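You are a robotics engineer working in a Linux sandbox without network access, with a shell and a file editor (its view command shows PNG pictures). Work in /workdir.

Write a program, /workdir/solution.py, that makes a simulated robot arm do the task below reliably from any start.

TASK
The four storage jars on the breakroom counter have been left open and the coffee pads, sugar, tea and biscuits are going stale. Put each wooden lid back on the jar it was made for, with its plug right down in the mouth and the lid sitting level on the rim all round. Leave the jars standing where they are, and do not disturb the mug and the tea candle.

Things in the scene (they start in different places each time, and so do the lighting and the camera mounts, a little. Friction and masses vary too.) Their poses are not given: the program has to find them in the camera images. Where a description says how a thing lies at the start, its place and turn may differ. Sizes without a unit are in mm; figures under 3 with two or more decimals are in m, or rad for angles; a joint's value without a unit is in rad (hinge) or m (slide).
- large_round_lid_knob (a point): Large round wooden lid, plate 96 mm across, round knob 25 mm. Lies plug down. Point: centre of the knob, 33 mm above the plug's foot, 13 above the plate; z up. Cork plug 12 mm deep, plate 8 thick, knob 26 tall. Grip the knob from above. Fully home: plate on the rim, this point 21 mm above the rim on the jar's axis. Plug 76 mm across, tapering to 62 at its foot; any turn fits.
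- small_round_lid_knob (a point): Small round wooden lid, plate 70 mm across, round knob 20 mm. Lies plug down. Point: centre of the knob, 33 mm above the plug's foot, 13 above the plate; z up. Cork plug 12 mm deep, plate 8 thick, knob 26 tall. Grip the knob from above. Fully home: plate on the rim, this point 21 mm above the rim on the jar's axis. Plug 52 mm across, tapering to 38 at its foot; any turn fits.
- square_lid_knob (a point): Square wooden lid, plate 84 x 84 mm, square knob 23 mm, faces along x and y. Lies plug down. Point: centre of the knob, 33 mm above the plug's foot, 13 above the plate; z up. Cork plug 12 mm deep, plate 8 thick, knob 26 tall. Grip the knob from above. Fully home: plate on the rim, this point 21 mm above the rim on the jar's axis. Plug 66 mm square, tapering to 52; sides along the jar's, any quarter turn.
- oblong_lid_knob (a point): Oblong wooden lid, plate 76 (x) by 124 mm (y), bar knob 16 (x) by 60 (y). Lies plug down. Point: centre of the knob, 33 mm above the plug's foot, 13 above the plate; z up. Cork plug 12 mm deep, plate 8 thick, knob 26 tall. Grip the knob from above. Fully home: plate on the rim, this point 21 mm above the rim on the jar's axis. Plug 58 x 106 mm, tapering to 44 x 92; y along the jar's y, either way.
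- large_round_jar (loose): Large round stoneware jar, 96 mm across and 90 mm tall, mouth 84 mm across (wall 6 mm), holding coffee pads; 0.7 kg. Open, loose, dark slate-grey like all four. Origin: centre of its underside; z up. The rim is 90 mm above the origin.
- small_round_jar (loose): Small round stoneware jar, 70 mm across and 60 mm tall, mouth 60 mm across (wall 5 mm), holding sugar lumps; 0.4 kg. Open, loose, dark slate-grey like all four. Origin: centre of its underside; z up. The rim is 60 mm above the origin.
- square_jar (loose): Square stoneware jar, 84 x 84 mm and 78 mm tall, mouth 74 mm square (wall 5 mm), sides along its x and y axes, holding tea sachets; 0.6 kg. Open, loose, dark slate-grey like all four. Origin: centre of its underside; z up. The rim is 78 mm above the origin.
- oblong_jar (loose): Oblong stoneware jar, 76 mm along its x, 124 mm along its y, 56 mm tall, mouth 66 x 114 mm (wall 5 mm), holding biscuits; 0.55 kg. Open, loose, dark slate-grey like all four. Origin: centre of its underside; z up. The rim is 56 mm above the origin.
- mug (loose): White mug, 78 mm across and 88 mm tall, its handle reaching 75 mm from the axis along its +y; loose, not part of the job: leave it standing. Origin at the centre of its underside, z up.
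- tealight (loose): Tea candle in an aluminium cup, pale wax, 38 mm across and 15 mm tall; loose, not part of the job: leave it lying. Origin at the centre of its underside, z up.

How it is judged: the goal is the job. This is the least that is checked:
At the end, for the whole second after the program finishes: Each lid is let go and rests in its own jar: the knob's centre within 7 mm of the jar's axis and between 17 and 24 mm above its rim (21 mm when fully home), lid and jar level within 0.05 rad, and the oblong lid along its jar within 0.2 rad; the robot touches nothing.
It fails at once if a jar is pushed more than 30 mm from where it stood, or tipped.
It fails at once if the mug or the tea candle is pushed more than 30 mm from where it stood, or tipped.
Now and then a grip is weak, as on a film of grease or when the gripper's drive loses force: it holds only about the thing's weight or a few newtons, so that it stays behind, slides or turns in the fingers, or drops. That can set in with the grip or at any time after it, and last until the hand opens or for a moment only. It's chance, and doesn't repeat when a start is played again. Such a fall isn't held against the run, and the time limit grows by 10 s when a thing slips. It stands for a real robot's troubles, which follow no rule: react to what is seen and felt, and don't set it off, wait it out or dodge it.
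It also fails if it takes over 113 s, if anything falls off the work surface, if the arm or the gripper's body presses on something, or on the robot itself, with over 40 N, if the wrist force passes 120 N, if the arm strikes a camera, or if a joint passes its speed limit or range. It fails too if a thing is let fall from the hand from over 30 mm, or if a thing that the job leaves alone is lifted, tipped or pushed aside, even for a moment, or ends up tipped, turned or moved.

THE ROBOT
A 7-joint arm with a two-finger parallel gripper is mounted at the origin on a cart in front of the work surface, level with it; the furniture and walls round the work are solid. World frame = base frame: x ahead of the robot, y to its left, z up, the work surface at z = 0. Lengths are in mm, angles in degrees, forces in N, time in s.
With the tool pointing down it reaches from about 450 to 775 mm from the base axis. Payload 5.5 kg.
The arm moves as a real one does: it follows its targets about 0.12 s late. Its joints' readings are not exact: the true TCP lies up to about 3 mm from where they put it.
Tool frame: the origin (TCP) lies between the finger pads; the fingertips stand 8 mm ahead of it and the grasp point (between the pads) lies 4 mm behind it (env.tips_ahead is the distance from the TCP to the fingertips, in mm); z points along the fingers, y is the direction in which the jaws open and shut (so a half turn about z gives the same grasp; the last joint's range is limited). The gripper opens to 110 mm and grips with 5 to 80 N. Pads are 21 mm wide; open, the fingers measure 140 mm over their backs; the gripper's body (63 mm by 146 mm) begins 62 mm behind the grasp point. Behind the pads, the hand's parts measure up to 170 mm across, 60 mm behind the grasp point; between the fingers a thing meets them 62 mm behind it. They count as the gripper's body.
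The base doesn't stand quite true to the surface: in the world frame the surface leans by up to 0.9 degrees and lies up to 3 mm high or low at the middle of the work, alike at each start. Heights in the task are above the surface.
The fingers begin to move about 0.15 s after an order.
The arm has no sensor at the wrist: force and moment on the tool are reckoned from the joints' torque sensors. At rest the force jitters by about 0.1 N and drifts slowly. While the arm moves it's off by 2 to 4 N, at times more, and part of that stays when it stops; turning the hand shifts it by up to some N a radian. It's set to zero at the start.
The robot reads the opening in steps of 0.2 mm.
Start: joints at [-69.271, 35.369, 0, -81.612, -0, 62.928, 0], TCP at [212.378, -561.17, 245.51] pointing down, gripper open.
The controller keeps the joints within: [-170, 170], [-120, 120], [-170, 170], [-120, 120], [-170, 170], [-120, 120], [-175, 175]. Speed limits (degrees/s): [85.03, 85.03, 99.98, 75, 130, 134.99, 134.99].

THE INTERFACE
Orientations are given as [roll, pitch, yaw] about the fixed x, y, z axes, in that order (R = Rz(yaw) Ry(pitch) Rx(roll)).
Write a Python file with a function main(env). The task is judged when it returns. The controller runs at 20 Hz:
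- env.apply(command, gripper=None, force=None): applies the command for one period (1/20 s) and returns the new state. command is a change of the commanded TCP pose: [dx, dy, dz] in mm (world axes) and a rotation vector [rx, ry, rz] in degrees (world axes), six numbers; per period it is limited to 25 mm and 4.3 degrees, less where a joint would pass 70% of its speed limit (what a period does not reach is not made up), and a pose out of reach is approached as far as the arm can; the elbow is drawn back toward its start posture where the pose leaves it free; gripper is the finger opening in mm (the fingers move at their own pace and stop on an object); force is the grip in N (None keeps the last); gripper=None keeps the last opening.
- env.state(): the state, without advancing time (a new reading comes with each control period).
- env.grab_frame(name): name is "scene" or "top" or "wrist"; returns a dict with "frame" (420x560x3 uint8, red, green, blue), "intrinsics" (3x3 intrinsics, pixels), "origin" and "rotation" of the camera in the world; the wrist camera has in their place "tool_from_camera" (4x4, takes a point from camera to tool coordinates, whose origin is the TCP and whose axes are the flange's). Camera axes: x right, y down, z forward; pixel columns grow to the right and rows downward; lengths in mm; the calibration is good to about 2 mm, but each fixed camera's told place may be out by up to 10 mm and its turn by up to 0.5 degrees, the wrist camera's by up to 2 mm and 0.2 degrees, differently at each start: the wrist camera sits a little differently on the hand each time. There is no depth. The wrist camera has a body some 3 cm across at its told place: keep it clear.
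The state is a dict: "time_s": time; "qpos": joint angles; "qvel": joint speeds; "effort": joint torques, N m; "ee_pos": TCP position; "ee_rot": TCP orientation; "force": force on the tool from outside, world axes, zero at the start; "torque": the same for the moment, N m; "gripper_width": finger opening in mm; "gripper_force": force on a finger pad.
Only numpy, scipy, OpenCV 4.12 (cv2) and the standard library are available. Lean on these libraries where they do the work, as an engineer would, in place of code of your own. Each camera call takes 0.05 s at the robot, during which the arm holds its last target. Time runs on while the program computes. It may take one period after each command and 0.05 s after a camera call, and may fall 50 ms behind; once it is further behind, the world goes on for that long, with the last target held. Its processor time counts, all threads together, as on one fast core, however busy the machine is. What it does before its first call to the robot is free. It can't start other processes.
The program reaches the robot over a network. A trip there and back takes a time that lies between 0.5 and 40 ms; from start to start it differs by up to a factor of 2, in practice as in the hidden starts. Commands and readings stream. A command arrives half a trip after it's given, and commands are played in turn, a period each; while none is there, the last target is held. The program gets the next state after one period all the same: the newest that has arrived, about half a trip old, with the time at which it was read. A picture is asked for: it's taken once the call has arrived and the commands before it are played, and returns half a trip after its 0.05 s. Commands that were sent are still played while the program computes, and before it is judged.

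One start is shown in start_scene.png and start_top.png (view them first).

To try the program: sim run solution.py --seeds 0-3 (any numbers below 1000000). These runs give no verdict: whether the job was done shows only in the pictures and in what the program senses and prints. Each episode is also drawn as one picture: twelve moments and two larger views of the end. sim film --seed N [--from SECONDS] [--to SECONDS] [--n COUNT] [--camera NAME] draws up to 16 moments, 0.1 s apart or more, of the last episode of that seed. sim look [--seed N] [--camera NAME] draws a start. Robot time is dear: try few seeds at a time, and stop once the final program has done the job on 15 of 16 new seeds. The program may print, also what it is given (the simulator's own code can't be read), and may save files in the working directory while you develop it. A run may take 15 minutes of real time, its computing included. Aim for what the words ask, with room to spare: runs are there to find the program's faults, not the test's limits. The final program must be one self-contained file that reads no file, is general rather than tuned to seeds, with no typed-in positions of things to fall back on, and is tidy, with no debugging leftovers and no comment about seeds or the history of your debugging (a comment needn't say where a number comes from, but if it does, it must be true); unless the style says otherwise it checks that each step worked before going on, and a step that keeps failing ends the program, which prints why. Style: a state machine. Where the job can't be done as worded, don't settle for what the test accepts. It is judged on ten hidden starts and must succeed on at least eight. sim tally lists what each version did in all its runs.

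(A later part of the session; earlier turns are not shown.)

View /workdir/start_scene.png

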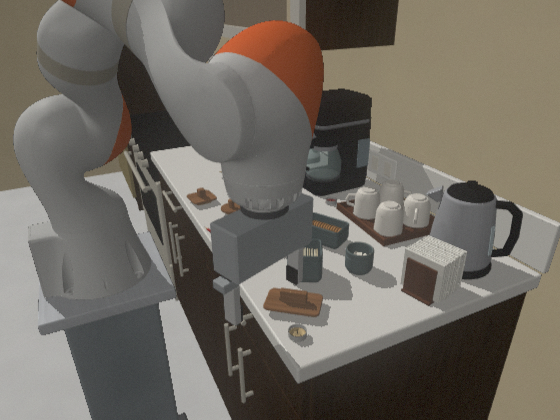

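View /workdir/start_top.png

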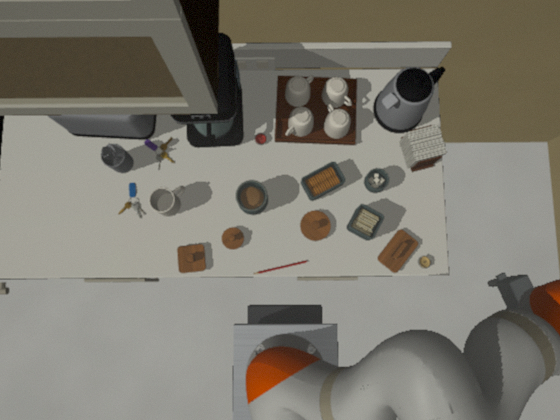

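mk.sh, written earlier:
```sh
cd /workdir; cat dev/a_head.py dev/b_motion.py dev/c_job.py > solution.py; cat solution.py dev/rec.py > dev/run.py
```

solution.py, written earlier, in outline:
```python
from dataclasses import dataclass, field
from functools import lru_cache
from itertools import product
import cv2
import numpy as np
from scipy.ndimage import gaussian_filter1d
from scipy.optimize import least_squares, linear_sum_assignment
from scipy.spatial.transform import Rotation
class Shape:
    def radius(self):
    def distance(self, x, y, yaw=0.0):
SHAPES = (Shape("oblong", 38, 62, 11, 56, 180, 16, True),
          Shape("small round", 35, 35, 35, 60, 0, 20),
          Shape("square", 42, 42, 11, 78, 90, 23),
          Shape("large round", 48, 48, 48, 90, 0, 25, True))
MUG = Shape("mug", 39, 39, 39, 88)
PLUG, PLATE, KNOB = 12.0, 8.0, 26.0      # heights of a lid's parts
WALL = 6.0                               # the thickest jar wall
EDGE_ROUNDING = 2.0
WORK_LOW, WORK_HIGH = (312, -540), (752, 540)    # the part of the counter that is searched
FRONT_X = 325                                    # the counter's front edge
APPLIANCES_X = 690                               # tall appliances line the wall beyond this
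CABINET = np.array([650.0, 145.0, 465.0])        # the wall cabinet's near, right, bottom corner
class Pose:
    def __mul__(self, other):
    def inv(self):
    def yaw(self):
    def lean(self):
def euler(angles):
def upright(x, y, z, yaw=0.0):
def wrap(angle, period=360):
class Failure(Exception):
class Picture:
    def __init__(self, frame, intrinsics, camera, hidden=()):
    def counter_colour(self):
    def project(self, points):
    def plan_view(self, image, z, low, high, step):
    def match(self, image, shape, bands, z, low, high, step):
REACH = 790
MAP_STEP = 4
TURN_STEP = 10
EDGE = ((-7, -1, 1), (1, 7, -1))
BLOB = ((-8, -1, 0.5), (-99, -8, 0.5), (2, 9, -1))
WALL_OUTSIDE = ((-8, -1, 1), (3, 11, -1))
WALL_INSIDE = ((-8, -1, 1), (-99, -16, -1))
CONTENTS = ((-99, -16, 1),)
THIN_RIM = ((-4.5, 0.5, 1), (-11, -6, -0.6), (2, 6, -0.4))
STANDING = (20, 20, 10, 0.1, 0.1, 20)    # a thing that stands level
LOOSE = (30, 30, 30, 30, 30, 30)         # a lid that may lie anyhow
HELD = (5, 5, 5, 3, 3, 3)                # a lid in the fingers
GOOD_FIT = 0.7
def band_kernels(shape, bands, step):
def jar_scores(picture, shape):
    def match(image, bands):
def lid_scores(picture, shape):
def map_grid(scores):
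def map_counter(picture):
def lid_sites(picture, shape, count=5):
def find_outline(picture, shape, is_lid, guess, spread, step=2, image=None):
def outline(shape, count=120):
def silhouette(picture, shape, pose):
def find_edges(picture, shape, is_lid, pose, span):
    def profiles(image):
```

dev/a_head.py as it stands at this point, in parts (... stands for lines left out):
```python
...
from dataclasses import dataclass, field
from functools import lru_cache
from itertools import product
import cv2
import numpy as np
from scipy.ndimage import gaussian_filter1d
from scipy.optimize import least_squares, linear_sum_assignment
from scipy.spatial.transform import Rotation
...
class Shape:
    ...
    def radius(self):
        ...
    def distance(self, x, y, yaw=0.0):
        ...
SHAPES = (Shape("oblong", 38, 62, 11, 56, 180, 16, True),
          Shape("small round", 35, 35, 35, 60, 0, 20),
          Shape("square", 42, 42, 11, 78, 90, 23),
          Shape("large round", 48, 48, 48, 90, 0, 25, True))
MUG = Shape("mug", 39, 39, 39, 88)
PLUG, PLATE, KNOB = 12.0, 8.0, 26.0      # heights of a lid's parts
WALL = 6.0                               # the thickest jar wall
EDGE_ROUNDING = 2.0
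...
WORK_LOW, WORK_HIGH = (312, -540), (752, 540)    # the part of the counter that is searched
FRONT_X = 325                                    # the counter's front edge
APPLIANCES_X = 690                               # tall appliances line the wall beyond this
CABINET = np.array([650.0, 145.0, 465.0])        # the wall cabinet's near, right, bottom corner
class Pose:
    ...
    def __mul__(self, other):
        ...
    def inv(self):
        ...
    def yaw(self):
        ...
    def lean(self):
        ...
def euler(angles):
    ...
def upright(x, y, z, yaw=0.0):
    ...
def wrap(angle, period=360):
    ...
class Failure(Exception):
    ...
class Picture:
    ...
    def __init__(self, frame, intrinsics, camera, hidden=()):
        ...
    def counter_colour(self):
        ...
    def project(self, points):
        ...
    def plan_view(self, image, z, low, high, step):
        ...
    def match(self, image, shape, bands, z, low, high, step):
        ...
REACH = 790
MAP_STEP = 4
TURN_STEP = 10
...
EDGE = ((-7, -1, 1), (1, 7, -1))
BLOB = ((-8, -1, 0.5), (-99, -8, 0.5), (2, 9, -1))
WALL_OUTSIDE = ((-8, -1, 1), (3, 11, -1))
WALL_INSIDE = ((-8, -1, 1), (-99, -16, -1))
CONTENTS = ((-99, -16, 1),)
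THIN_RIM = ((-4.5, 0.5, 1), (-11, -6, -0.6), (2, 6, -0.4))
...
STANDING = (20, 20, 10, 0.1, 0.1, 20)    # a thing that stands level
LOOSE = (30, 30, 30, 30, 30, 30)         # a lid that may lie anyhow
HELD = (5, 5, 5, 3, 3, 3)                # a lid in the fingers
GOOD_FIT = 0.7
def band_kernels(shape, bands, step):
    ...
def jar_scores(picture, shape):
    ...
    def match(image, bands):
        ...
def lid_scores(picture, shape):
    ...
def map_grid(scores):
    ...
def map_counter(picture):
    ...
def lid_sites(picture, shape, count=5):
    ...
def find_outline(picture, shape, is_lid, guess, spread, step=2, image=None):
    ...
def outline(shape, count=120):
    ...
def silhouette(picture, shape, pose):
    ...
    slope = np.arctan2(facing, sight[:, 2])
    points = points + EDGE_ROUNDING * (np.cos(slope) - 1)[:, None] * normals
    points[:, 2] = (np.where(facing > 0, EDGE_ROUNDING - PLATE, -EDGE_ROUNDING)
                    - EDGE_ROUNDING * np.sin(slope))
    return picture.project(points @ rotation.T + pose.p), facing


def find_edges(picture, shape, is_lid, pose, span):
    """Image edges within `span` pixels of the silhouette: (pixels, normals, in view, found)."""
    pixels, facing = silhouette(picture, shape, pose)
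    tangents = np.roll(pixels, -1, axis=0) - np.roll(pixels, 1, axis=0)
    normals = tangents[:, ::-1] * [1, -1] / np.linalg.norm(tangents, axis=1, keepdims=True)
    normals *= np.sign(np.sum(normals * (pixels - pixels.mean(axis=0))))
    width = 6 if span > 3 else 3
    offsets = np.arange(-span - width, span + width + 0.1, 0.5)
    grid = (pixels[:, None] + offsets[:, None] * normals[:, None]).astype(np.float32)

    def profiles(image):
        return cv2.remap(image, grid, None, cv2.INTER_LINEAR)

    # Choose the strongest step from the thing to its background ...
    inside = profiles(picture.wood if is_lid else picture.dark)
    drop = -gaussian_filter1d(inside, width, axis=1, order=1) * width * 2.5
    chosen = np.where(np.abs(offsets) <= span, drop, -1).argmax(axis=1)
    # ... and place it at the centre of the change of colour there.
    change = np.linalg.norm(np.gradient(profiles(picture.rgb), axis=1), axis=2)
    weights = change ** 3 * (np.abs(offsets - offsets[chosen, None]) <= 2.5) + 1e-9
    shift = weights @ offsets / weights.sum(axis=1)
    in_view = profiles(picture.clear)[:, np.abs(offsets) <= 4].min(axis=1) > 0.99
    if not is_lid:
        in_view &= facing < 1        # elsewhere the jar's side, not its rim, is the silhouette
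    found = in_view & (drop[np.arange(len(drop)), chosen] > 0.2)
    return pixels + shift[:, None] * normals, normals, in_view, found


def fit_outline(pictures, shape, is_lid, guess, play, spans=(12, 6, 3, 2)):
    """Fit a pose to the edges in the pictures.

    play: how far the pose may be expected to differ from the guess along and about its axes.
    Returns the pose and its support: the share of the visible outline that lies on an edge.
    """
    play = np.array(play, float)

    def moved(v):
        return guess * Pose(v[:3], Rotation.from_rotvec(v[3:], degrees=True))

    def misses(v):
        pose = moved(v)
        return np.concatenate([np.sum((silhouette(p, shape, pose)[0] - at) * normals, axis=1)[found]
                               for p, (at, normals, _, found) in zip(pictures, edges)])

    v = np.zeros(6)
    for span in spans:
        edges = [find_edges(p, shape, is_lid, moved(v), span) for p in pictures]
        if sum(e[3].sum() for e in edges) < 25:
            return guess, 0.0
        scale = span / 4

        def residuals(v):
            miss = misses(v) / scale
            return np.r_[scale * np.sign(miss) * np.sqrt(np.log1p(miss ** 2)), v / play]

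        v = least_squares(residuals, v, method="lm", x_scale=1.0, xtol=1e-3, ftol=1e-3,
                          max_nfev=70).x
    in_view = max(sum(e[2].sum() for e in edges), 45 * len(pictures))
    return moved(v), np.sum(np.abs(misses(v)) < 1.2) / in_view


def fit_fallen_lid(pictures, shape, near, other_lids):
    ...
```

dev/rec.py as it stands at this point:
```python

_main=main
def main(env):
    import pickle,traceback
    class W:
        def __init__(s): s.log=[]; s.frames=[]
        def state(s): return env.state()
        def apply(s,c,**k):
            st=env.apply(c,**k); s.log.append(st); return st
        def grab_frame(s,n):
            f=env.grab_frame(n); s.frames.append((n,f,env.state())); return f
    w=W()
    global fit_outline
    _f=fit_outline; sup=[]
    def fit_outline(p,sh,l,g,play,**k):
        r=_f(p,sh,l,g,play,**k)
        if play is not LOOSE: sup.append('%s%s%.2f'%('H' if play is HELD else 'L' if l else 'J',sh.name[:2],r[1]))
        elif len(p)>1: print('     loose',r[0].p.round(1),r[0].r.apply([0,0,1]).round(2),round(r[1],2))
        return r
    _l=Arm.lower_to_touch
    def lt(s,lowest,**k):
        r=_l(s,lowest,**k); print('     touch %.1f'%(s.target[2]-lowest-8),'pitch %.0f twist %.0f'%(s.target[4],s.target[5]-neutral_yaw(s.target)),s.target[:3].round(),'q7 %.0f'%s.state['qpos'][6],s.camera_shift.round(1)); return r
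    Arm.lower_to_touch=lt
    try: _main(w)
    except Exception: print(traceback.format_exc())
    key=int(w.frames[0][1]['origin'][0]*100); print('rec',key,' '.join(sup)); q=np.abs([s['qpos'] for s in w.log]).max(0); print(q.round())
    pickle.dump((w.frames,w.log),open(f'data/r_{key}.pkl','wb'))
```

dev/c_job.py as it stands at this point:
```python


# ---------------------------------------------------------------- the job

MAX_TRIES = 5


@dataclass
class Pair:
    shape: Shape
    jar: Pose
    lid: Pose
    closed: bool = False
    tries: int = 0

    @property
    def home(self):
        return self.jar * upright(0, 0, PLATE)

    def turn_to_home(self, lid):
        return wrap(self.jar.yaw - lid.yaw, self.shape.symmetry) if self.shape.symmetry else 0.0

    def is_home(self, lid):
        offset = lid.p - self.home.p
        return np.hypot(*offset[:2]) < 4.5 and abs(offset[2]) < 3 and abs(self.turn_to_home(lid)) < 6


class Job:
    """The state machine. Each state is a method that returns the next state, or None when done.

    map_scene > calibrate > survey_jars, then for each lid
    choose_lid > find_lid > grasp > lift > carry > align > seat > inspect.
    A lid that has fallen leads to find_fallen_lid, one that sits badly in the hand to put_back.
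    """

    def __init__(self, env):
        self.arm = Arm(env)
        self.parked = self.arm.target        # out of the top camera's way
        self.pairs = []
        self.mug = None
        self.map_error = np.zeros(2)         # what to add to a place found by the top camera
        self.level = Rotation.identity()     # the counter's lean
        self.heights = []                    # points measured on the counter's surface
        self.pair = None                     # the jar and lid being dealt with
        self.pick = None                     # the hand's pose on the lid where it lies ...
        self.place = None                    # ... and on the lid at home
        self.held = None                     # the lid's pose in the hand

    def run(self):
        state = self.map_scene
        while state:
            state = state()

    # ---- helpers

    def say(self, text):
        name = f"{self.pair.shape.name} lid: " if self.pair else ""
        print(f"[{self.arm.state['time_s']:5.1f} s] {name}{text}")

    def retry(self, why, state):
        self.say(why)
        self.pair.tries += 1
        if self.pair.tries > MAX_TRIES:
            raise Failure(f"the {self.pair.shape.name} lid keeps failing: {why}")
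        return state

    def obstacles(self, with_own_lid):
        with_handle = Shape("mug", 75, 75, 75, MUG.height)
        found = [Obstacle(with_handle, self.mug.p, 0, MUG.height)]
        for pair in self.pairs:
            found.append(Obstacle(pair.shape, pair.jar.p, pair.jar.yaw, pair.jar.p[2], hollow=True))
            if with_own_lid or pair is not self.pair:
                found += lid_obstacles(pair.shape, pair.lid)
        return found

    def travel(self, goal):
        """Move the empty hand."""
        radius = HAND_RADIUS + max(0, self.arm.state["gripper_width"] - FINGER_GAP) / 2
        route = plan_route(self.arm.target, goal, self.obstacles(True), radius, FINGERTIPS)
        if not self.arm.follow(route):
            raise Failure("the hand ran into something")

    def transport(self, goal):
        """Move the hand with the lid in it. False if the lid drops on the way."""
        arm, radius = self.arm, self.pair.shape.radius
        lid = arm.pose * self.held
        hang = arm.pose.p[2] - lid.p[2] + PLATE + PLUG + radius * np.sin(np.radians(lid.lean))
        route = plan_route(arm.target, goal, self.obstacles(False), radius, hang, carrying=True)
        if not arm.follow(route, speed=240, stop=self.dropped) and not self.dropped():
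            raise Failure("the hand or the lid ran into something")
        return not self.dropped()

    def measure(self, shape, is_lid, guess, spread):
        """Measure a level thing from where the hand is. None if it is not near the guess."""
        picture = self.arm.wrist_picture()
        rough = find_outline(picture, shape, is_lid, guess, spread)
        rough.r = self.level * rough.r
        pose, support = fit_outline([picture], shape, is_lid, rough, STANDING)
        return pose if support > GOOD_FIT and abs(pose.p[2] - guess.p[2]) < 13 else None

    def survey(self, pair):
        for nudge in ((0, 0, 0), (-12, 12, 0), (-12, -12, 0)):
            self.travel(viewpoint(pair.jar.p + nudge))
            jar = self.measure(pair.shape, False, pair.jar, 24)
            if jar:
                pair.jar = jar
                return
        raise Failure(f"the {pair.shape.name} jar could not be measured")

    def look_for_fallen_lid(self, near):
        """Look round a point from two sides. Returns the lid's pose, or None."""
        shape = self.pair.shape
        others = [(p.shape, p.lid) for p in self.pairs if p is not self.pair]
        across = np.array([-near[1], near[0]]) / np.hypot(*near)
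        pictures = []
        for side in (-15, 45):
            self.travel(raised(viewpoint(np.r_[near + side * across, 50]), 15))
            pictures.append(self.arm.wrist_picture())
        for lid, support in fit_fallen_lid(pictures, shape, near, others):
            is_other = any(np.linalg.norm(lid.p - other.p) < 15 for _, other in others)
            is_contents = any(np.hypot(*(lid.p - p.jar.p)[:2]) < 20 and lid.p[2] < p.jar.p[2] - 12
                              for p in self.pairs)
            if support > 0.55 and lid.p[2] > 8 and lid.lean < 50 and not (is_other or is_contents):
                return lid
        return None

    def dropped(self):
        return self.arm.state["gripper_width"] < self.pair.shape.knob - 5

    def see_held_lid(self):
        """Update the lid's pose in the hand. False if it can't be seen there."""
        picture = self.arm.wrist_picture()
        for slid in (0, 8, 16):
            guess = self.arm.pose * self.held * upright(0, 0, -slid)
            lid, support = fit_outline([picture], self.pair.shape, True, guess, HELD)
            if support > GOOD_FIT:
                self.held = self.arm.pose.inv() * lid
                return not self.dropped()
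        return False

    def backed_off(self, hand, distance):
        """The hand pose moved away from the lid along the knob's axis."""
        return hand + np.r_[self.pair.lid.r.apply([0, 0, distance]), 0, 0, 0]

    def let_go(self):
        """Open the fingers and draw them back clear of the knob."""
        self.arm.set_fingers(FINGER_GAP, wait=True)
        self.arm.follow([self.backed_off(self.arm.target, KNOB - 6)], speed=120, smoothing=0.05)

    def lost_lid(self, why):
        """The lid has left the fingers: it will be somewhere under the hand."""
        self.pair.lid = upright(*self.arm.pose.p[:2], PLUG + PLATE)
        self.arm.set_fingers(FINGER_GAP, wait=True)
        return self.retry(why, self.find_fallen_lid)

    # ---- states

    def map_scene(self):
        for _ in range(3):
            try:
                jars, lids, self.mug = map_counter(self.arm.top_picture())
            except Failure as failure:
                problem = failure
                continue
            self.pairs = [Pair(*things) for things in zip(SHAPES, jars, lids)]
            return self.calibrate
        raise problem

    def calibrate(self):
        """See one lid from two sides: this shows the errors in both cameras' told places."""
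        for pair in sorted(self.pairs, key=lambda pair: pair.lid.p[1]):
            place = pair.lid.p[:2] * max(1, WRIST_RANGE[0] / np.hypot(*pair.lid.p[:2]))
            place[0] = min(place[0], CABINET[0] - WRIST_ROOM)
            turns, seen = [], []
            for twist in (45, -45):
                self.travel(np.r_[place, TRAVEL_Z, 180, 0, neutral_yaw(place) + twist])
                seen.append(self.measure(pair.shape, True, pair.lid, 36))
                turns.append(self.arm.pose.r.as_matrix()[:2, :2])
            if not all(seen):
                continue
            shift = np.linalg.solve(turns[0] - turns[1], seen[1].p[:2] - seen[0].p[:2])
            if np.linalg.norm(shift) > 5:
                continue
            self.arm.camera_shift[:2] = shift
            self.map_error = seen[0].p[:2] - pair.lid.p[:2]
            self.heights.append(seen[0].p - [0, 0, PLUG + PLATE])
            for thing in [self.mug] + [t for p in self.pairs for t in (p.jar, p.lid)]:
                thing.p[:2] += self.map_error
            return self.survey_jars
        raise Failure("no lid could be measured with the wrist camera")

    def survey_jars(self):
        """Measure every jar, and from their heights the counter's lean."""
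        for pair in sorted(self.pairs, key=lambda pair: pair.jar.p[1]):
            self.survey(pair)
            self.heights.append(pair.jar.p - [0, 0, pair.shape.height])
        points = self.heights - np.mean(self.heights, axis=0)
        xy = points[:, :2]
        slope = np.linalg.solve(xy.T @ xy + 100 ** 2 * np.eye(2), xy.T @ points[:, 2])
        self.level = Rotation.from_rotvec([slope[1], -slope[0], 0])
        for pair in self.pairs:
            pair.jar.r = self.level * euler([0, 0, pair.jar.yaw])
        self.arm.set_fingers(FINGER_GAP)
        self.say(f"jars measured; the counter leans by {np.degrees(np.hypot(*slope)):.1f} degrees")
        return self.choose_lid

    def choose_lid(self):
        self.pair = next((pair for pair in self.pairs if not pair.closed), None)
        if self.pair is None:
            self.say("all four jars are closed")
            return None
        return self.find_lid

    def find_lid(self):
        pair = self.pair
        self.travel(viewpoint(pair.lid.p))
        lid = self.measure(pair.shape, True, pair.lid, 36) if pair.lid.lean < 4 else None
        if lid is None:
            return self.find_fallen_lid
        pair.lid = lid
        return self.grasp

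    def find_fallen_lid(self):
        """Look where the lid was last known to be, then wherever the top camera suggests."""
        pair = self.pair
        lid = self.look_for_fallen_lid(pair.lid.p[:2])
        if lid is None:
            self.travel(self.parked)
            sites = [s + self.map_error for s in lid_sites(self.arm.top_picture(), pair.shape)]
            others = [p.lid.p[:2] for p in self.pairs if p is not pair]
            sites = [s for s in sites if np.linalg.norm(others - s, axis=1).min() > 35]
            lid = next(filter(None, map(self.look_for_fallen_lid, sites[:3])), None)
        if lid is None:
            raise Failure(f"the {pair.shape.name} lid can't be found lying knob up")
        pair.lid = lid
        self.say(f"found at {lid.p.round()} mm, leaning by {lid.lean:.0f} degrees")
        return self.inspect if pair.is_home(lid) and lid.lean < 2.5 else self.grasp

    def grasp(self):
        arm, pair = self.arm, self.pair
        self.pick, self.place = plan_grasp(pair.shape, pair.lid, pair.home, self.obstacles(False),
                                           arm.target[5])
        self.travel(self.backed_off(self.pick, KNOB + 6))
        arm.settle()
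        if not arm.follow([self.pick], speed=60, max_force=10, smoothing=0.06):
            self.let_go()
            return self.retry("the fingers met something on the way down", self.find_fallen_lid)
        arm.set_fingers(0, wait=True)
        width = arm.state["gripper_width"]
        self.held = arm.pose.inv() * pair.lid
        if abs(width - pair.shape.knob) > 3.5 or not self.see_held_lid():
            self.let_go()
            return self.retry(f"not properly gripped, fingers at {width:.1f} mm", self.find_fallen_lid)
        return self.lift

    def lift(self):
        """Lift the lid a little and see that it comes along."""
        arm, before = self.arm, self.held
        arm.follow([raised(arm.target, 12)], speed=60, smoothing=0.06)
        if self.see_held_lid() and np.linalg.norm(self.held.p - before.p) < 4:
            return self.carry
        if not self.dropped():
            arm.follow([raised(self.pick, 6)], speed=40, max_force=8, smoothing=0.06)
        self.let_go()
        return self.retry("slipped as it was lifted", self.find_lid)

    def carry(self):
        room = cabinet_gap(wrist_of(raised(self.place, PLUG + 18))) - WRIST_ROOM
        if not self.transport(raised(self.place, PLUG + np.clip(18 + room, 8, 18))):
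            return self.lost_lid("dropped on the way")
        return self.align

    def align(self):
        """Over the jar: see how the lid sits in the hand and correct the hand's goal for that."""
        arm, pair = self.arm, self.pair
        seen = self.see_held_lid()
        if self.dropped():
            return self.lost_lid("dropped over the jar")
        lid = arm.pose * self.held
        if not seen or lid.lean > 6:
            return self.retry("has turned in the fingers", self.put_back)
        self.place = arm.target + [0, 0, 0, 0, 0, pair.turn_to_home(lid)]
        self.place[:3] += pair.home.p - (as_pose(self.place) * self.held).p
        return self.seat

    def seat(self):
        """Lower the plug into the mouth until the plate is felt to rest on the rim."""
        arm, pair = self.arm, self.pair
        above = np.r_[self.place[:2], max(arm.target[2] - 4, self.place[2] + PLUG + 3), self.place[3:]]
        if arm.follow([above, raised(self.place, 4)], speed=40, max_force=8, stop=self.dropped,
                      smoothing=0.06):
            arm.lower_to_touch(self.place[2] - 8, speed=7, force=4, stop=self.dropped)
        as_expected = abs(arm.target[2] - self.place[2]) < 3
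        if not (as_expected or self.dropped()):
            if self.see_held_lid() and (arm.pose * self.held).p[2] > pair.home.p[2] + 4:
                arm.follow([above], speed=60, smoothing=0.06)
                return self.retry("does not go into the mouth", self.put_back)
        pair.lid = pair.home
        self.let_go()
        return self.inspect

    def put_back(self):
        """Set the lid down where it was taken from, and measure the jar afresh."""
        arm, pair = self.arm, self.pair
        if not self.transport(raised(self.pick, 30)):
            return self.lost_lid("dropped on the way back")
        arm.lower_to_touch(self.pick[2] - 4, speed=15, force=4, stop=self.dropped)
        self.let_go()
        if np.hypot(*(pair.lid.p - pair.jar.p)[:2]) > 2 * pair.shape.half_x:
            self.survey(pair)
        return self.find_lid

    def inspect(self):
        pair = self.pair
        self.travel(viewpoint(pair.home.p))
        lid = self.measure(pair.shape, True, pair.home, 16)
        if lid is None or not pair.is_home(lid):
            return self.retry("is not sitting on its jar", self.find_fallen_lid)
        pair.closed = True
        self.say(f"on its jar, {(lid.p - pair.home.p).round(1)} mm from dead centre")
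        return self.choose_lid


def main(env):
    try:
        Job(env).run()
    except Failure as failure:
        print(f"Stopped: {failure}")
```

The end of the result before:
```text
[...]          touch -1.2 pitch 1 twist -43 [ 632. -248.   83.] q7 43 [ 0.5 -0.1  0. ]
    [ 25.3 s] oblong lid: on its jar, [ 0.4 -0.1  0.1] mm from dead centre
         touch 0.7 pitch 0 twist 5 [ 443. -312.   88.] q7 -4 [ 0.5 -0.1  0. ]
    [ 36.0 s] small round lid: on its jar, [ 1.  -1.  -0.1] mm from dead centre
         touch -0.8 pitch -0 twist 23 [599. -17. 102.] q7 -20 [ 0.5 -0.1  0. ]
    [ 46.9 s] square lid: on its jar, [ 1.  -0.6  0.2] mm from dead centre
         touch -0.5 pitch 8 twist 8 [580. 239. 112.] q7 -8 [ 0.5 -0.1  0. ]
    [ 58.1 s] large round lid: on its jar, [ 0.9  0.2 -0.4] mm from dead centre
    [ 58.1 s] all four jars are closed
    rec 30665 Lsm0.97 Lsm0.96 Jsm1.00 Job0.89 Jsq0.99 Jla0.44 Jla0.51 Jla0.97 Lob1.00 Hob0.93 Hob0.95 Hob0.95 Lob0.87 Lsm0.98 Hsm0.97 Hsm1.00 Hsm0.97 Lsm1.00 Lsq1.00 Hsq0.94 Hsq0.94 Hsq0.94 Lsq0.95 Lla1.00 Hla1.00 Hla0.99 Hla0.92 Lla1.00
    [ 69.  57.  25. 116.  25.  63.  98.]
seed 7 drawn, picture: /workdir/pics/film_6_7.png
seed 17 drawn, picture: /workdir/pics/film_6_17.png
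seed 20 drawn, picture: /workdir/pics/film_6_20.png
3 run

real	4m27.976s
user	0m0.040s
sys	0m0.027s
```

```bash
cd /workdir; cat > dev/t_j.py <<'E'
import sys,pickle; sys.path.insert(0,'.')
from solution import *
np.set_printoptions(precision=1,suppress=True)
def pic(f,s):
    T=f['tool_from_camera']; h=Pose(s['ee_pos'],euler(s['ee_rot'])); cam=h*Pose(T[:3,3],Rotation.from_matrix(T[:3,:3]))
    return Picture(f['frame'],f['intrinsics'],cam,[h.p+h.r.apply(finger_corners(s['gripper_width'],k)) for k in(-1,1)])
if __name__=='__main__':
  ims=[]
  for key in sys.argv[1:]:
    fr,log=pickle.load(open(f'data/r_{key}.pkl','rb'))
    f=fr[0][1]; J,L,M=map_counter(Picture(f['frame'],f['intrinsics'],Pose(f['origin'],euler(f['rotation']))))
    for n,f,s in fr[3:]:
        if s['gripper_width']<100: break
        P=pic(f,s); k=np.argmin([np.linalg.norm(P.project(j.p[None])[0]-[290,190]) for j in J]); sh=SHAPES[k]
        g=find_outline(P,sh,False,J[k],36); p,sup=fit_outline([P],sh,False,g,STANDING); print(key,sh.name,g.p,p.p,round(p.yaw,1),round(sup,2))
        if k==3 or sup<.9:
            im=cv2.resize((255*(f['frame'][30:370,130:470,::-1]/255)**.6).astype('u1'),None,fx=1.8,fy=1.8,interpolation=cv2.INTER_CUBIC)
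            for pts,c in((silhouette(P,sh,g)[0],(255,0,0)),(silhouette(P,sh,p)[0],(0,255,0)),(find_edges(P,sh,False,g,12)[0],(0,0,255))):
                for u in pts: cv2.circle(im,tuple(np.round((u-[130,30]+.5)*1.8-.5).astype(int).tolist()),1,c,-1)
            ims.append(im)
  ims=ims[:9]
  while len(ims)%3: ims.append(ims[0]*0)
  cv2.imwrite('data/m.png',np.vstack([np.hstack(ims[i:i+3]) for i in range(0,len(ims),3)]))
E
python3 dev/t_j.py 31867 30665 30963
```

View /workdir/data/m.png

```text
31867 small round [ 544. -416.   60.] [ 543.1 -416.7   66.3] 0.8 0.98
31867 large round [ 488. -266.   90.] [ 488.6 -266.    88.5] 0.5 0.57
31867 large round [ 488. -266.   90.] [ 489.  -266.6   88.6] 0.2 0.56
31867 large round [ 490. -266.   90.] [ 488.2 -267.7   95.2] -0.4 0.99
31867 oblong [ 604. -162.   56.] [ 603.7 -162.9   60. ] 52.2 0.82
31867 square [628. 104.  78.] [628.2 102.4  78.4] 34.1 0.99
30665 small round [ 442. -312.   60.] [ 442.3 -311.5   65.8] 0.3 1.0
30665 oblong [ 634. -250.   56.] [ 633.6 -248.8   61.9] 25.2 0.89
30665 square [598. -18.  78.] [598.7 -16.9  80.9] 21.5 0.99
30665 large round [578. 238.  90.] [577.2 238.2  88.6] -2.0 0.41
30665 large round [576. 238.  90.] [578.2 238.2  86.7] 9.8 0.58
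30665 large round [576. 236.  90.] [579.9 238.6  89.3] 0.2 0.98
30963 oblong [ 462. -408.   56.] [ 461.8 -408.9   63.5] 102.7 0.99
30963 square [ 514. -268.   78.] [ 513.6 -269.2   83.3] 21.8 1.0
30963 small round [582. -68.  60.] [584.  -70.2  60.7] -0.1 0.97
30963 large round [474. 258.  90.] [474.9 259.2  88.3] 0.2 0.89
```

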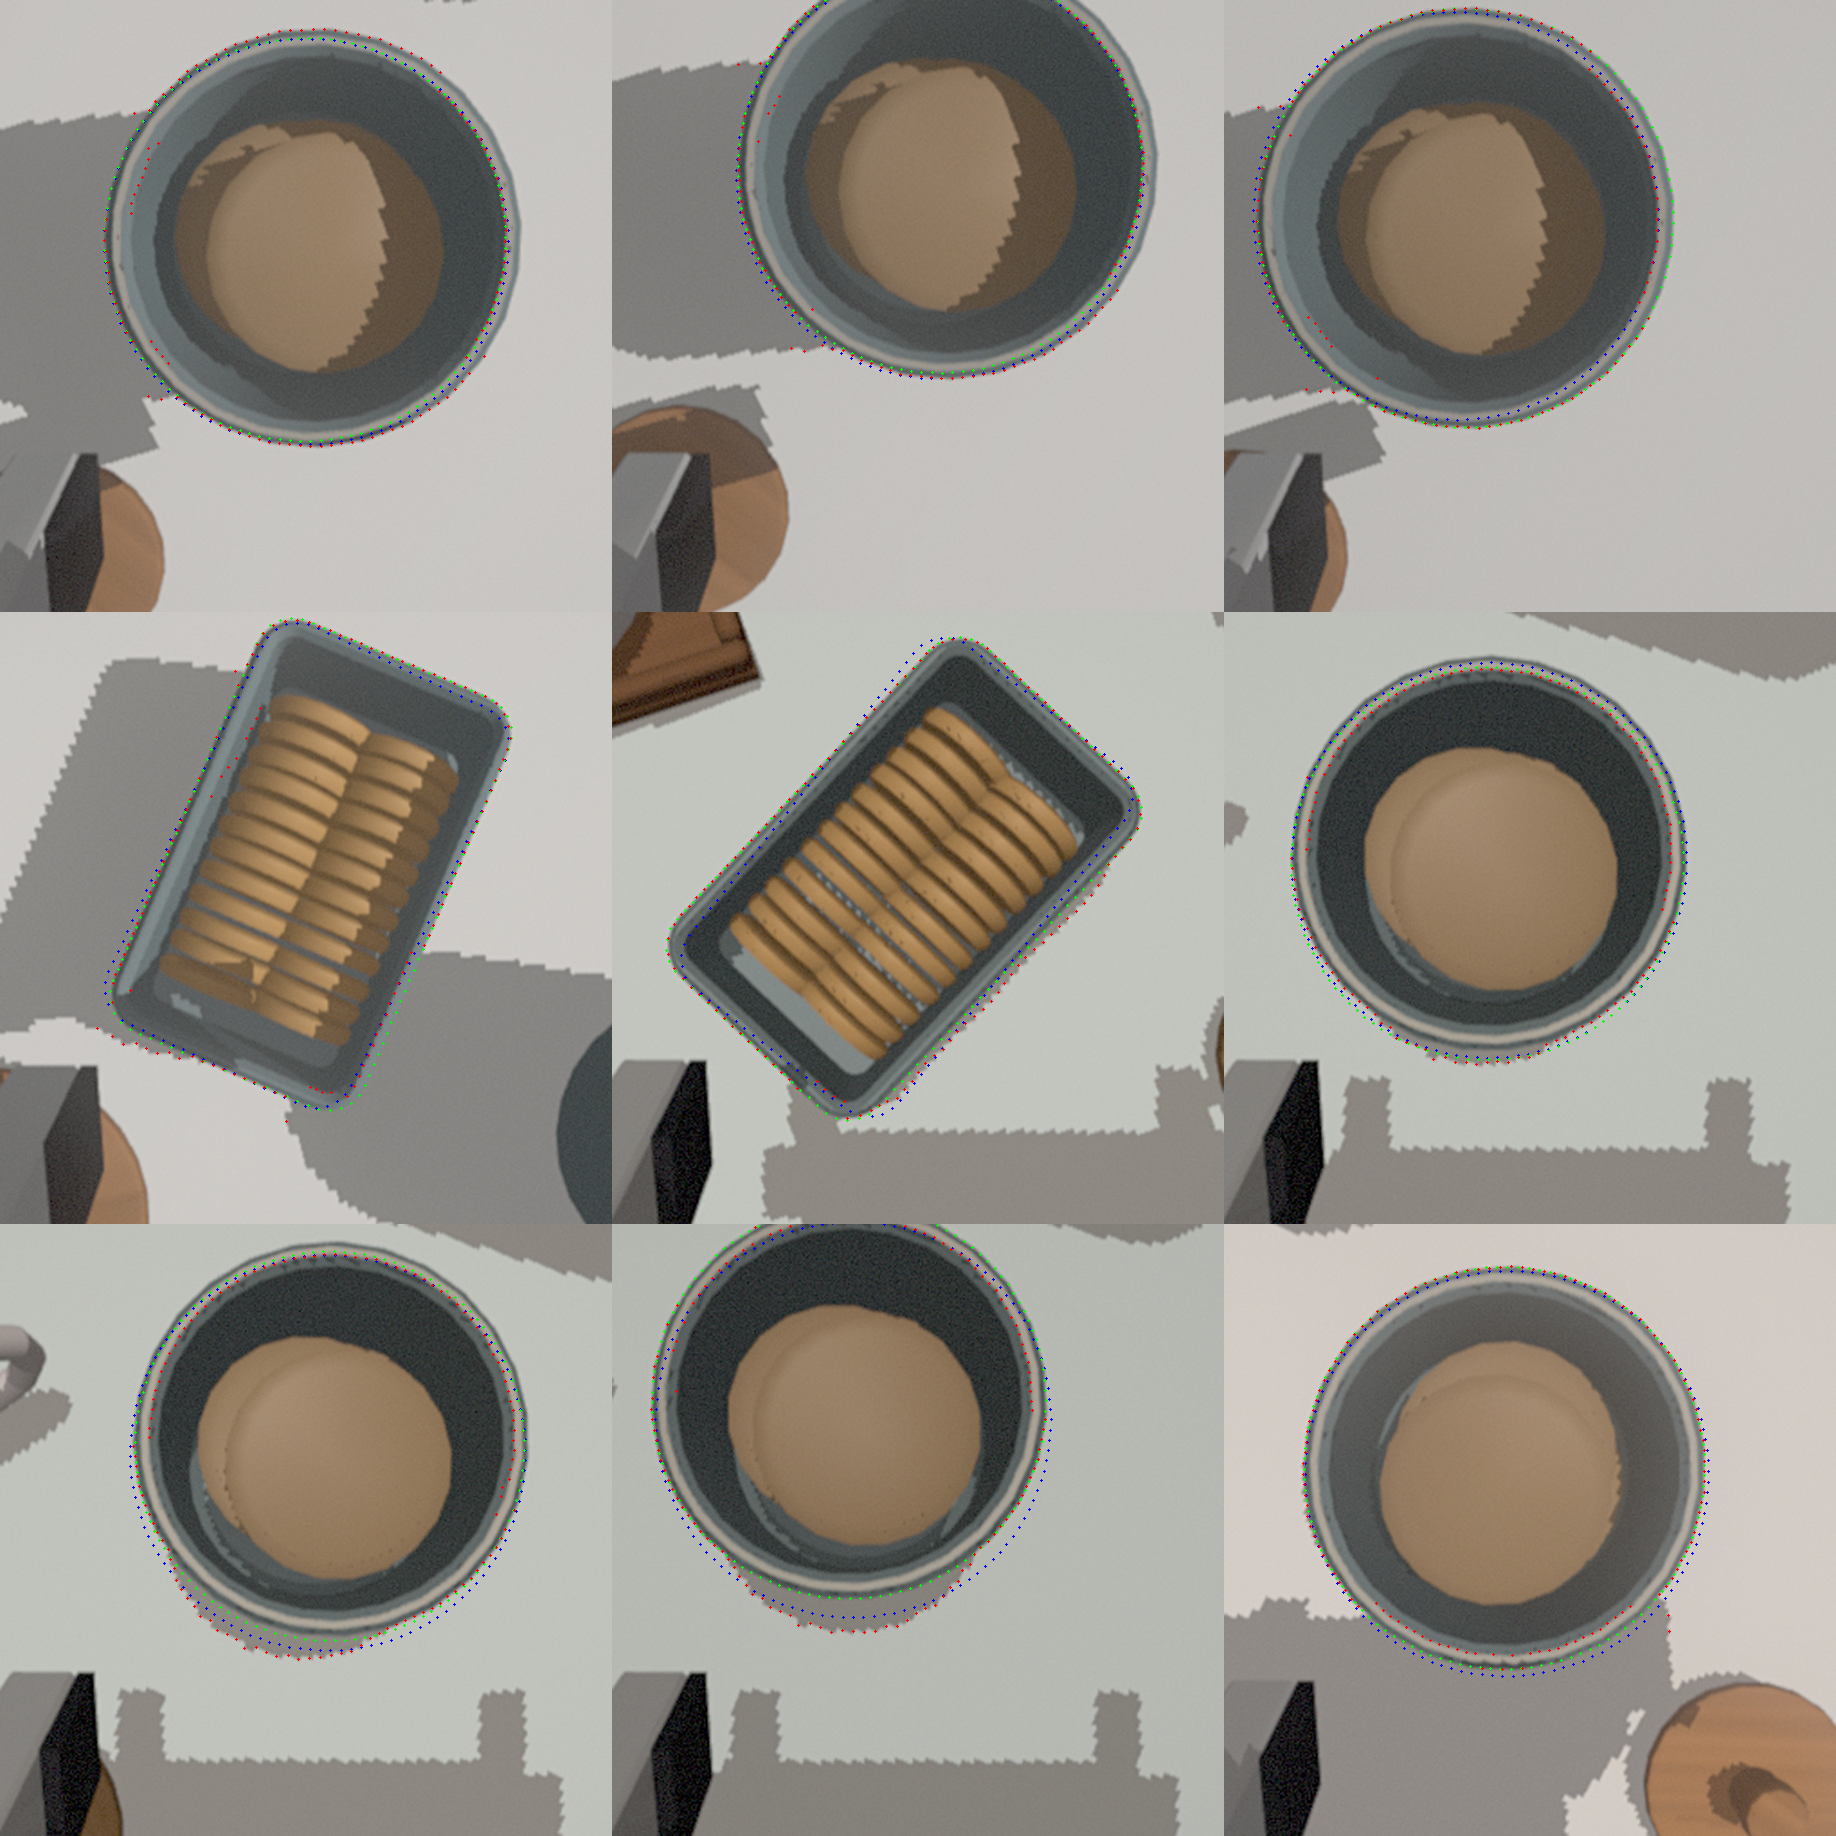

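```bash
cd /workdir; python3 - <<'E'
s=open('dev/a_head.py').read()
a=s.index("def find_edges"); b=s.index("def fit_outline")
s=s[:a]+'''def outermost_edge(shade, normals, offsets, usable, span):
    """Offsets of the outermost dark-to-light edge that runs all the way round a jar.

    The pale line on a rim and the shadows beside a jar make edges too, so whole outlines,
    shifted and grown, are put to the vote.
    """
    slope = gaussian_filter1d(shade, 1.5, axis=1, order=1)
    strength = np.tanh(-slope / 0.03)
    beyond = np.max([np.roll(np.abs(strength), -k, axis=1) for k in range(8, 20)], axis=0)
    votes = (np.maximum(strength, 0) - 0.4 * beyond)[usable]
    trials = np.array(list(product(np.arange(-span, span + 1.0), repeat=3)))
    shifts = trials[:, :2] @ normals.T + trials[:, 2:]
    cells = np.clip(np.rint(2 * (shifts[:, usable] - offsets[0])), 0, len(offsets) - 1).astype(int)
    return shifts[votes[np.arange(len(votes)), cells].sum(axis=1).argmax()]


def find_edges(picture, shape, is_lid, pose, span):
    """Image edges within `span` pixels of the silhouette: (pixels, normals, in view, found)."""
    pixels, facing = silhouette(picture, shape, pose)
    tangents = np.roll(pixels, -1, axis=0) - np.roll(pixels, 1, axis=0)
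    normals = tangents[:, ::-1] * [1, -1] / np.linalg.norm(tangents, axis=1, keepdims=True)
    normals *= np.sign(np.sum(normals * (pixels - pixels.mean(axis=0))))
    offsets = np.arange(-2 * span - 6, 2 * span + 6.1, 0.5)
    grid = (pixels[:, None] + offsets[:, None] * normals[:, None]).astype(np.float32)

    def profiles(image):
        return cv2.remap(image, grid, None, cv2.INTER_LINEAR)

    in_view = profiles(picture.clear)[:, np.abs(offsets) <= 4].min(axis=1) > 0.99
    window, width = np.abs(offsets) <= span, 6 if span > 3 else 3
    inside = profiles(picture.wood if is_lid else picture.dark)
    if not is_lid:
        in_view &= facing < 1        # elsewhere the jar's side, not its rim, is the silhouette
        width = 2
        if span > 3:
            voted = outermost_edge(inside, normals, offsets, in_view, span)
            window = np.abs(offsets - voted[:, None]) <= 3

    # Choose the strongest step from the thing to its background ...
    drop = -gaussian_filter1d(inside, width, axis=1, order=1) * width * 2.5
    chosen = np.where(window, drop, -1).argmax(axis=1)
    found = in_view & (drop[np.arange(len(drop)), chosen] > (0.2 if is_lid else 0.07))
    # ... and place it at the centre of the change of colour there.
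    change = np.linalg.norm(np.gradient(profiles(picture.rgb), axis=1), axis=2)
    near = np.abs(offsets - offsets[chosen, None]) <= (2.5 if is_lid else 1)
    weights = (change ** 3 + 1e-9) * near
    shift = weights @ offsets / weights.sum(axis=1)
    return pixels + shift[:, None] * normals, normals, in_view, found


'''+s[b:]
s=s.replace("spans=(12, 6, 3, 2)","spans=(11, 8, 3, 2)")
open('dev/a_head.py','w').write(s)
s=open('dev/c_job.py').read()
s=s.replace("raised(self.place, 4)], speed=40","raised(self.place, 4)], speed=25")
open('dev/c_job.py','w').write(s)
s=open('dev/rec.py').read()
s=s.replace("            st=env.apply(c,**k); s.log.append(st); return st","            st=env.apply(c,**k); s.log.append(st)\n            if st['time_s']>112+10*SL[0]: raise RuntimeError('late')\n            return st").replace("_main=main","_main=main\nSL=[0]")
open('dev/rec.py','w').write(s)
E
sh dev/mk.sh; python3 dev/t_j.py 31867 30665 30963
cat > dev/t_jr.py <<'E'
import sys,pickle,time,glob; sys.path.insert(0,'.'); sys.path.insert(0,'dev')
from t_j import *
rng=np.random.default_rng(0)
for key in sys.argv[1:]:
    fr,log=pickle.load(open(f'data/r_{key}.pkl','rb'))
    f=fr[0][1]; J,L,M=map_counter(Picture(f['frame'],f['intrinsics'],Pose(f['origin'],euler(f['rotation']))))
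    for n,f,s in fr[3:]:
        if s['gripper_width']<100: break
        P=pic(f,s); k=np.argmin([np.linalg.norm(P.project(j.p[None])[0]-[290,190]) for j in J]); sh=SHAPES[k]; R=[]; t=time.time()
        for dz in (-6,-3,0,3,6):
            g=find_outline(P,sh,False,upright(*(J[k].p+[*rng.uniform(-3,3,2),dz])),36); p,sup=fit_outline([P],sh,False,g,STANDING); R.append([*p.p,sup*10])
        R=np.array(R); print(key,sh.name,np.median(R,0),np.ptp(R,axis=0),'%.2f'%((time.time()-t)/5))
E
python3 dev/t_jr.py 31867 30665 30963
```

```text
31867 small round [ 544. -416.   60.] [ 543.1 -416.6   66.3] 0.1 0.98
31867 large round [ 488. -266.   90.] [ 488.1 -267.6   95.3] 0.4 0.99
31867 large round [ 488. -266.   90.] [ 488.1 -267.7   95.3] 1.3 0.99
31867 large round [ 490. -266.   90.] [ 488.2 -267.7   95.3] 0.6 1.0
31867 oblong [ 604. -162.   56.] [ 603.7 -162.9   59.9] 52.2 0.86
31867 square [628. 104.  78.] [628.3 102.4  78.4] 34.1 1.0
30665 small round [ 442. -312.   60.] [ 442.3 -311.5   65.9] 0.0 1.0
30665 oblong [ 634. -250.   56.] [ 632.5 -249.3   62.1] 26.7 0.57
30665 square [598. -18.  78.] [598.7 -16.9  80.8] 21.5 0.99
30665 large round [578. 238.  90.] [579.6 238.7  89.4] 0.0 0.99
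30665 large round [576. 238.  90.] [579.6 238.6  89.4] 0.1 0.98
30665 large round [576. 236.  90.] [579.9 238.6  89.4] -0.1 0.99
30963 oblong [ 462. -408.   56.] [ 461.8 -408.9   63.4] 102.6 0.99
30963 square [ 514. -268.   78.] [ 513.6 -269.2   83.2] 21.8 1.0
30963 small round [582. -68.  60.] [584.  -70.2  60.8] 0.0 0.98
30963 large round [474. 258.  90.] [474.9 259.2  88.4] 0.4 0.99
31867 small round [ 543.1 -416.6   66.3    9.8] [0.  0.  0.  0.1] 0.30
31867 large round [ 488.1 -267.6   95.3    9.9] [0. 0. 0. 0.] 0.11
31867 large round [ 488.1 -267.7   95.3    9.9] [0.  0.  0.  0.1] 0.13
31867 large round [ 488.2 -267.7   95.3   10. ] [0. 0. 0. 0.] 0.10
31867 oblong [ 603.7 -162.9   59.9    8.6] [0. 0. 0. 0.] 0.30
31867 square [628.3 102.4  78.4  10. ] [0. 0. 0. 0.] 0.25
30665 small round [ 442.3 -311.5   65.9   10. ] [0. 0. 0. 0.] 0.12
30665 oblong [ 633.4 -248.9   62.1    6.8] [1.2 0.6 0.6 4. ] 0.26
30665 square [598.7 -16.9  80.8   9.9] [0. 0. 0. 0.] 0.13
30665 large round [579.6 238.7  89.4   9.8] [0.4 0.2 4.5 0.5] 0.08
30665 large round [579.6 238.6  89.4   9.8] [0.4 0.1 2.9 0.2] 0.09
30665 large round [579.9 238.6  89.4   9.9] [0.7 0.4 4.5 0.3] 0.09
30963 oblong [ 461.8 -408.9   63.4    9.9] [0. 0. 0. 0.] 0.19
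30963 square [ 513.6 -269.2   83.2   10. ] [0. 0. 0. 0.] 0.15
30963 small round [584.  -70.2  60.8   9.8] [0.3 0.2 4.  0.2] 0.07
30963 large round [474.9 259.2  88.4   9.8] [0.  0.1 5.5 0.1] 0.08
```

```bash
cd /workdir; python3 - <<'E'
s=open('dev/a_head.py').read()
s=s.replace("def find_edges(picture, shape, is_lid, pose, span):","def find_edges(picture, shape, is_lid, pose, span, vote):")
s=s.replace('''        width = 2
        if span > 3:
            voted = outermost_edge(inside, normals, offsets, in_view, span)
            window = np.abs(offsets - voted[:, None]) <= 3
''','''        width = 6 if span > 3 and not vote else 2
    if vote:
        voted = outermost_edge(inside, normals, offsets, in_view, span)
        window = np.abs(offsets - voted[:, None]) <= 2
''').replace("spans=(11, 8, 3, 2)","spans=(12, 9, 3, 2)")
s=s.replace('''    for span in spans:
        edges = [find_edges(p, shape, is_lid, moved(v), span) for p in pictures]''','''    for k, span in enumerate(spans):
        vote = k == 1 and not is_lid         # once the first round has found the jar's turn
        edges = [find_edges(p, shape, is_lid, moved(v), span, vote) for p in pictures]''')
s=s.replace("trials = np.array(list(product(np.arange(-span, span + 1.0), repeat=3)))","trials = np.indices([2 * span + 1] * 3).reshape(3, -1).T - span")
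s=s.replace("        scale = span / 4\n","        scale = 1.0 if vote else span / 4\n")
open('dev/a_head.py','w').write(s)
E
sh dev/mk.sh; sed -i 's/g,12)/g,12,False)/' dev/t_j.py; sed -i "s/np.ptp(R,axis=0),/np.ptp(R,axis=0),R[:,2],/" dev/t_jr.py; python3 dev/t_jr.py 31867 30665 30963
```

```text
31867 small round [ 543.1 -416.6   66.3    9.8] [0.  0.  0.1 0. ] [66.2 66.3 66.3 66.3 66.3] 0.09
31867 large round [ 488.1 -267.6   95.3    9.9] [0.  0.  0.  0.1] [95.3 95.3 95.3 95.3 95.3] 0.09
31867 large round [ 488.1 -267.7   95.3    9.9] [0.  0.  0.1 0.2] [95.3 95.3 95.3 95.3 95.3] 0.08
31867 large round [ 488.2 -267.7   95.3    9.9] [0.  0.  0.  0.1] [95.3 95.3 95.3 95.3 95.3] 0.08
31867 oblong [ 603.7 -162.9   59.9    8.6] [0. 0. 0. 0.] [59.9 59.9 59.9 59.9 59.9] 0.20
31867 square [628.3 102.4  78.4  10. ] [0. 0. 0. 0.] [78.4 78.4 78.4 78.4 78.4] 0.14
30665 small round [ 442.3 -311.5   65.9   10. ] [0. 0. 0. 0.] [65.9 65.9 65.9 65.9 65.9] 0.10
30665 oblong [ 633.6 -248.8   61.8    9.6] [0. 0. 0. 0.] [61.8 61.8 61.8 61.8 61.8] 0.27
30665 square [598.7 -16.9  80.8   9.9] [0. 0. 0. 0.] [80.8 80.8 80.8 80.8 80.8] 0.14
30665 large round [579.6 238.7  89.4   9.8] [0.4 0.2 4.8 0.2] [89.4 89.4 89.4 90.6 94.2] 0.08
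30665 large round [579.6 238.6  89.4   9.8] [0.7 0.1 4.6 0.2] [89.4 89.4 89.4 90.7 94. ] 0.07
30665 large round [579.9 238.6  89.5   9.8] [0.7 0.5 4.7 0.2] [89.5 89.4 89.4 90.9 94.1] 0.06
30963 oblong [ 461.8 -408.9   63.4    9.9] [0. 0. 0. 0.] [63.4 63.4 63.4 63.4 63.4] 0.15
30963 square [ 513.6 -269.2   83.2   10. ] [0. 0. 0. 0.] [83.2 83.2 83.2 83.2 83.2] 0.10
30963 small round [584.  -70.2  60.8   9.8] [0.2 0.2 3.4 0.2] [60.8 60.8 60.8 60.8 64.2] 0.06
30963 large round [474.9 259.1  88.4   9.8] [0.  0.1 5.8 0.2] [88.4 88.4 88.4 90.9 94.2] 0.07
```

```bash
cd /workdir; cat > dev/t_d.py <<'E'
import sys; sys.path.insert(0,'dev')
from t_j import *
import solution as S
fr,log=pickle.load(open('data/r_30963.pkl','rb')); n,f,s=fr[6]; P=pic(f,s); sh=SHAPES[3]; print(P.camera.p)
_l=S.least_squares
def ls(*a,**k):
    r=_l(*a,**k); print('  ',r.x,r.status,r.nfev,r.cost,len(r.fun)); return r
S.least_squares=ls
for z in (90,96):
    g=find_outline(P,sh,False,upright(475,259,z),30); print(g.p); p,sup=fit_outline([P],sh,False,g,STANDING); print(p.p,sup,p.lean)
    e=find_edges(P,sh,False,p,2,False); print(e[2].sum(),e[3].sum())
E
python3 dev/t_d.py
```

```text
[473.2 261.4 290.6]
[475. 259.  90.]
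   [ 0.5  0.5 -2.8 -0.  -0.   2.5] 2 5 361.71758809329555 126
   [-0.1  0.2 -1.3 -0.  -0.  -0.4] 2 5 4.081355445025502 126
   [-0.2  0.2 -1.6 -0.  -0.   0.5] 2 4 4.68956463595648 126
   [-0.1  0.2 -1.6 -0.  -0.   0.2] 2 3 3.9409030349135223 126
[474.9 259.2  88.4] 0.975 0.00011164865577748781
120 120
[471. 257.  96.]
   [  3.6   2.1  -3.1   0.    0.  -11.1] 2 8 61.926507770404974 126
   [ 3.8  2.2 -1.3 -0.  -0.   3.1] 2 22 4.499441469946959 126
   [ 3.8  2.2 -3.3 -0.  -0.  -8.2] 2 9 4.183211917239692 126
   [ 3.8  2.2 -1.8 -0.  -0.   5.3] 2 8 2.657107676886271 126
[474.8 259.2  94.2] 0.9916666666666667 0.00011585554233774013
120 119
```

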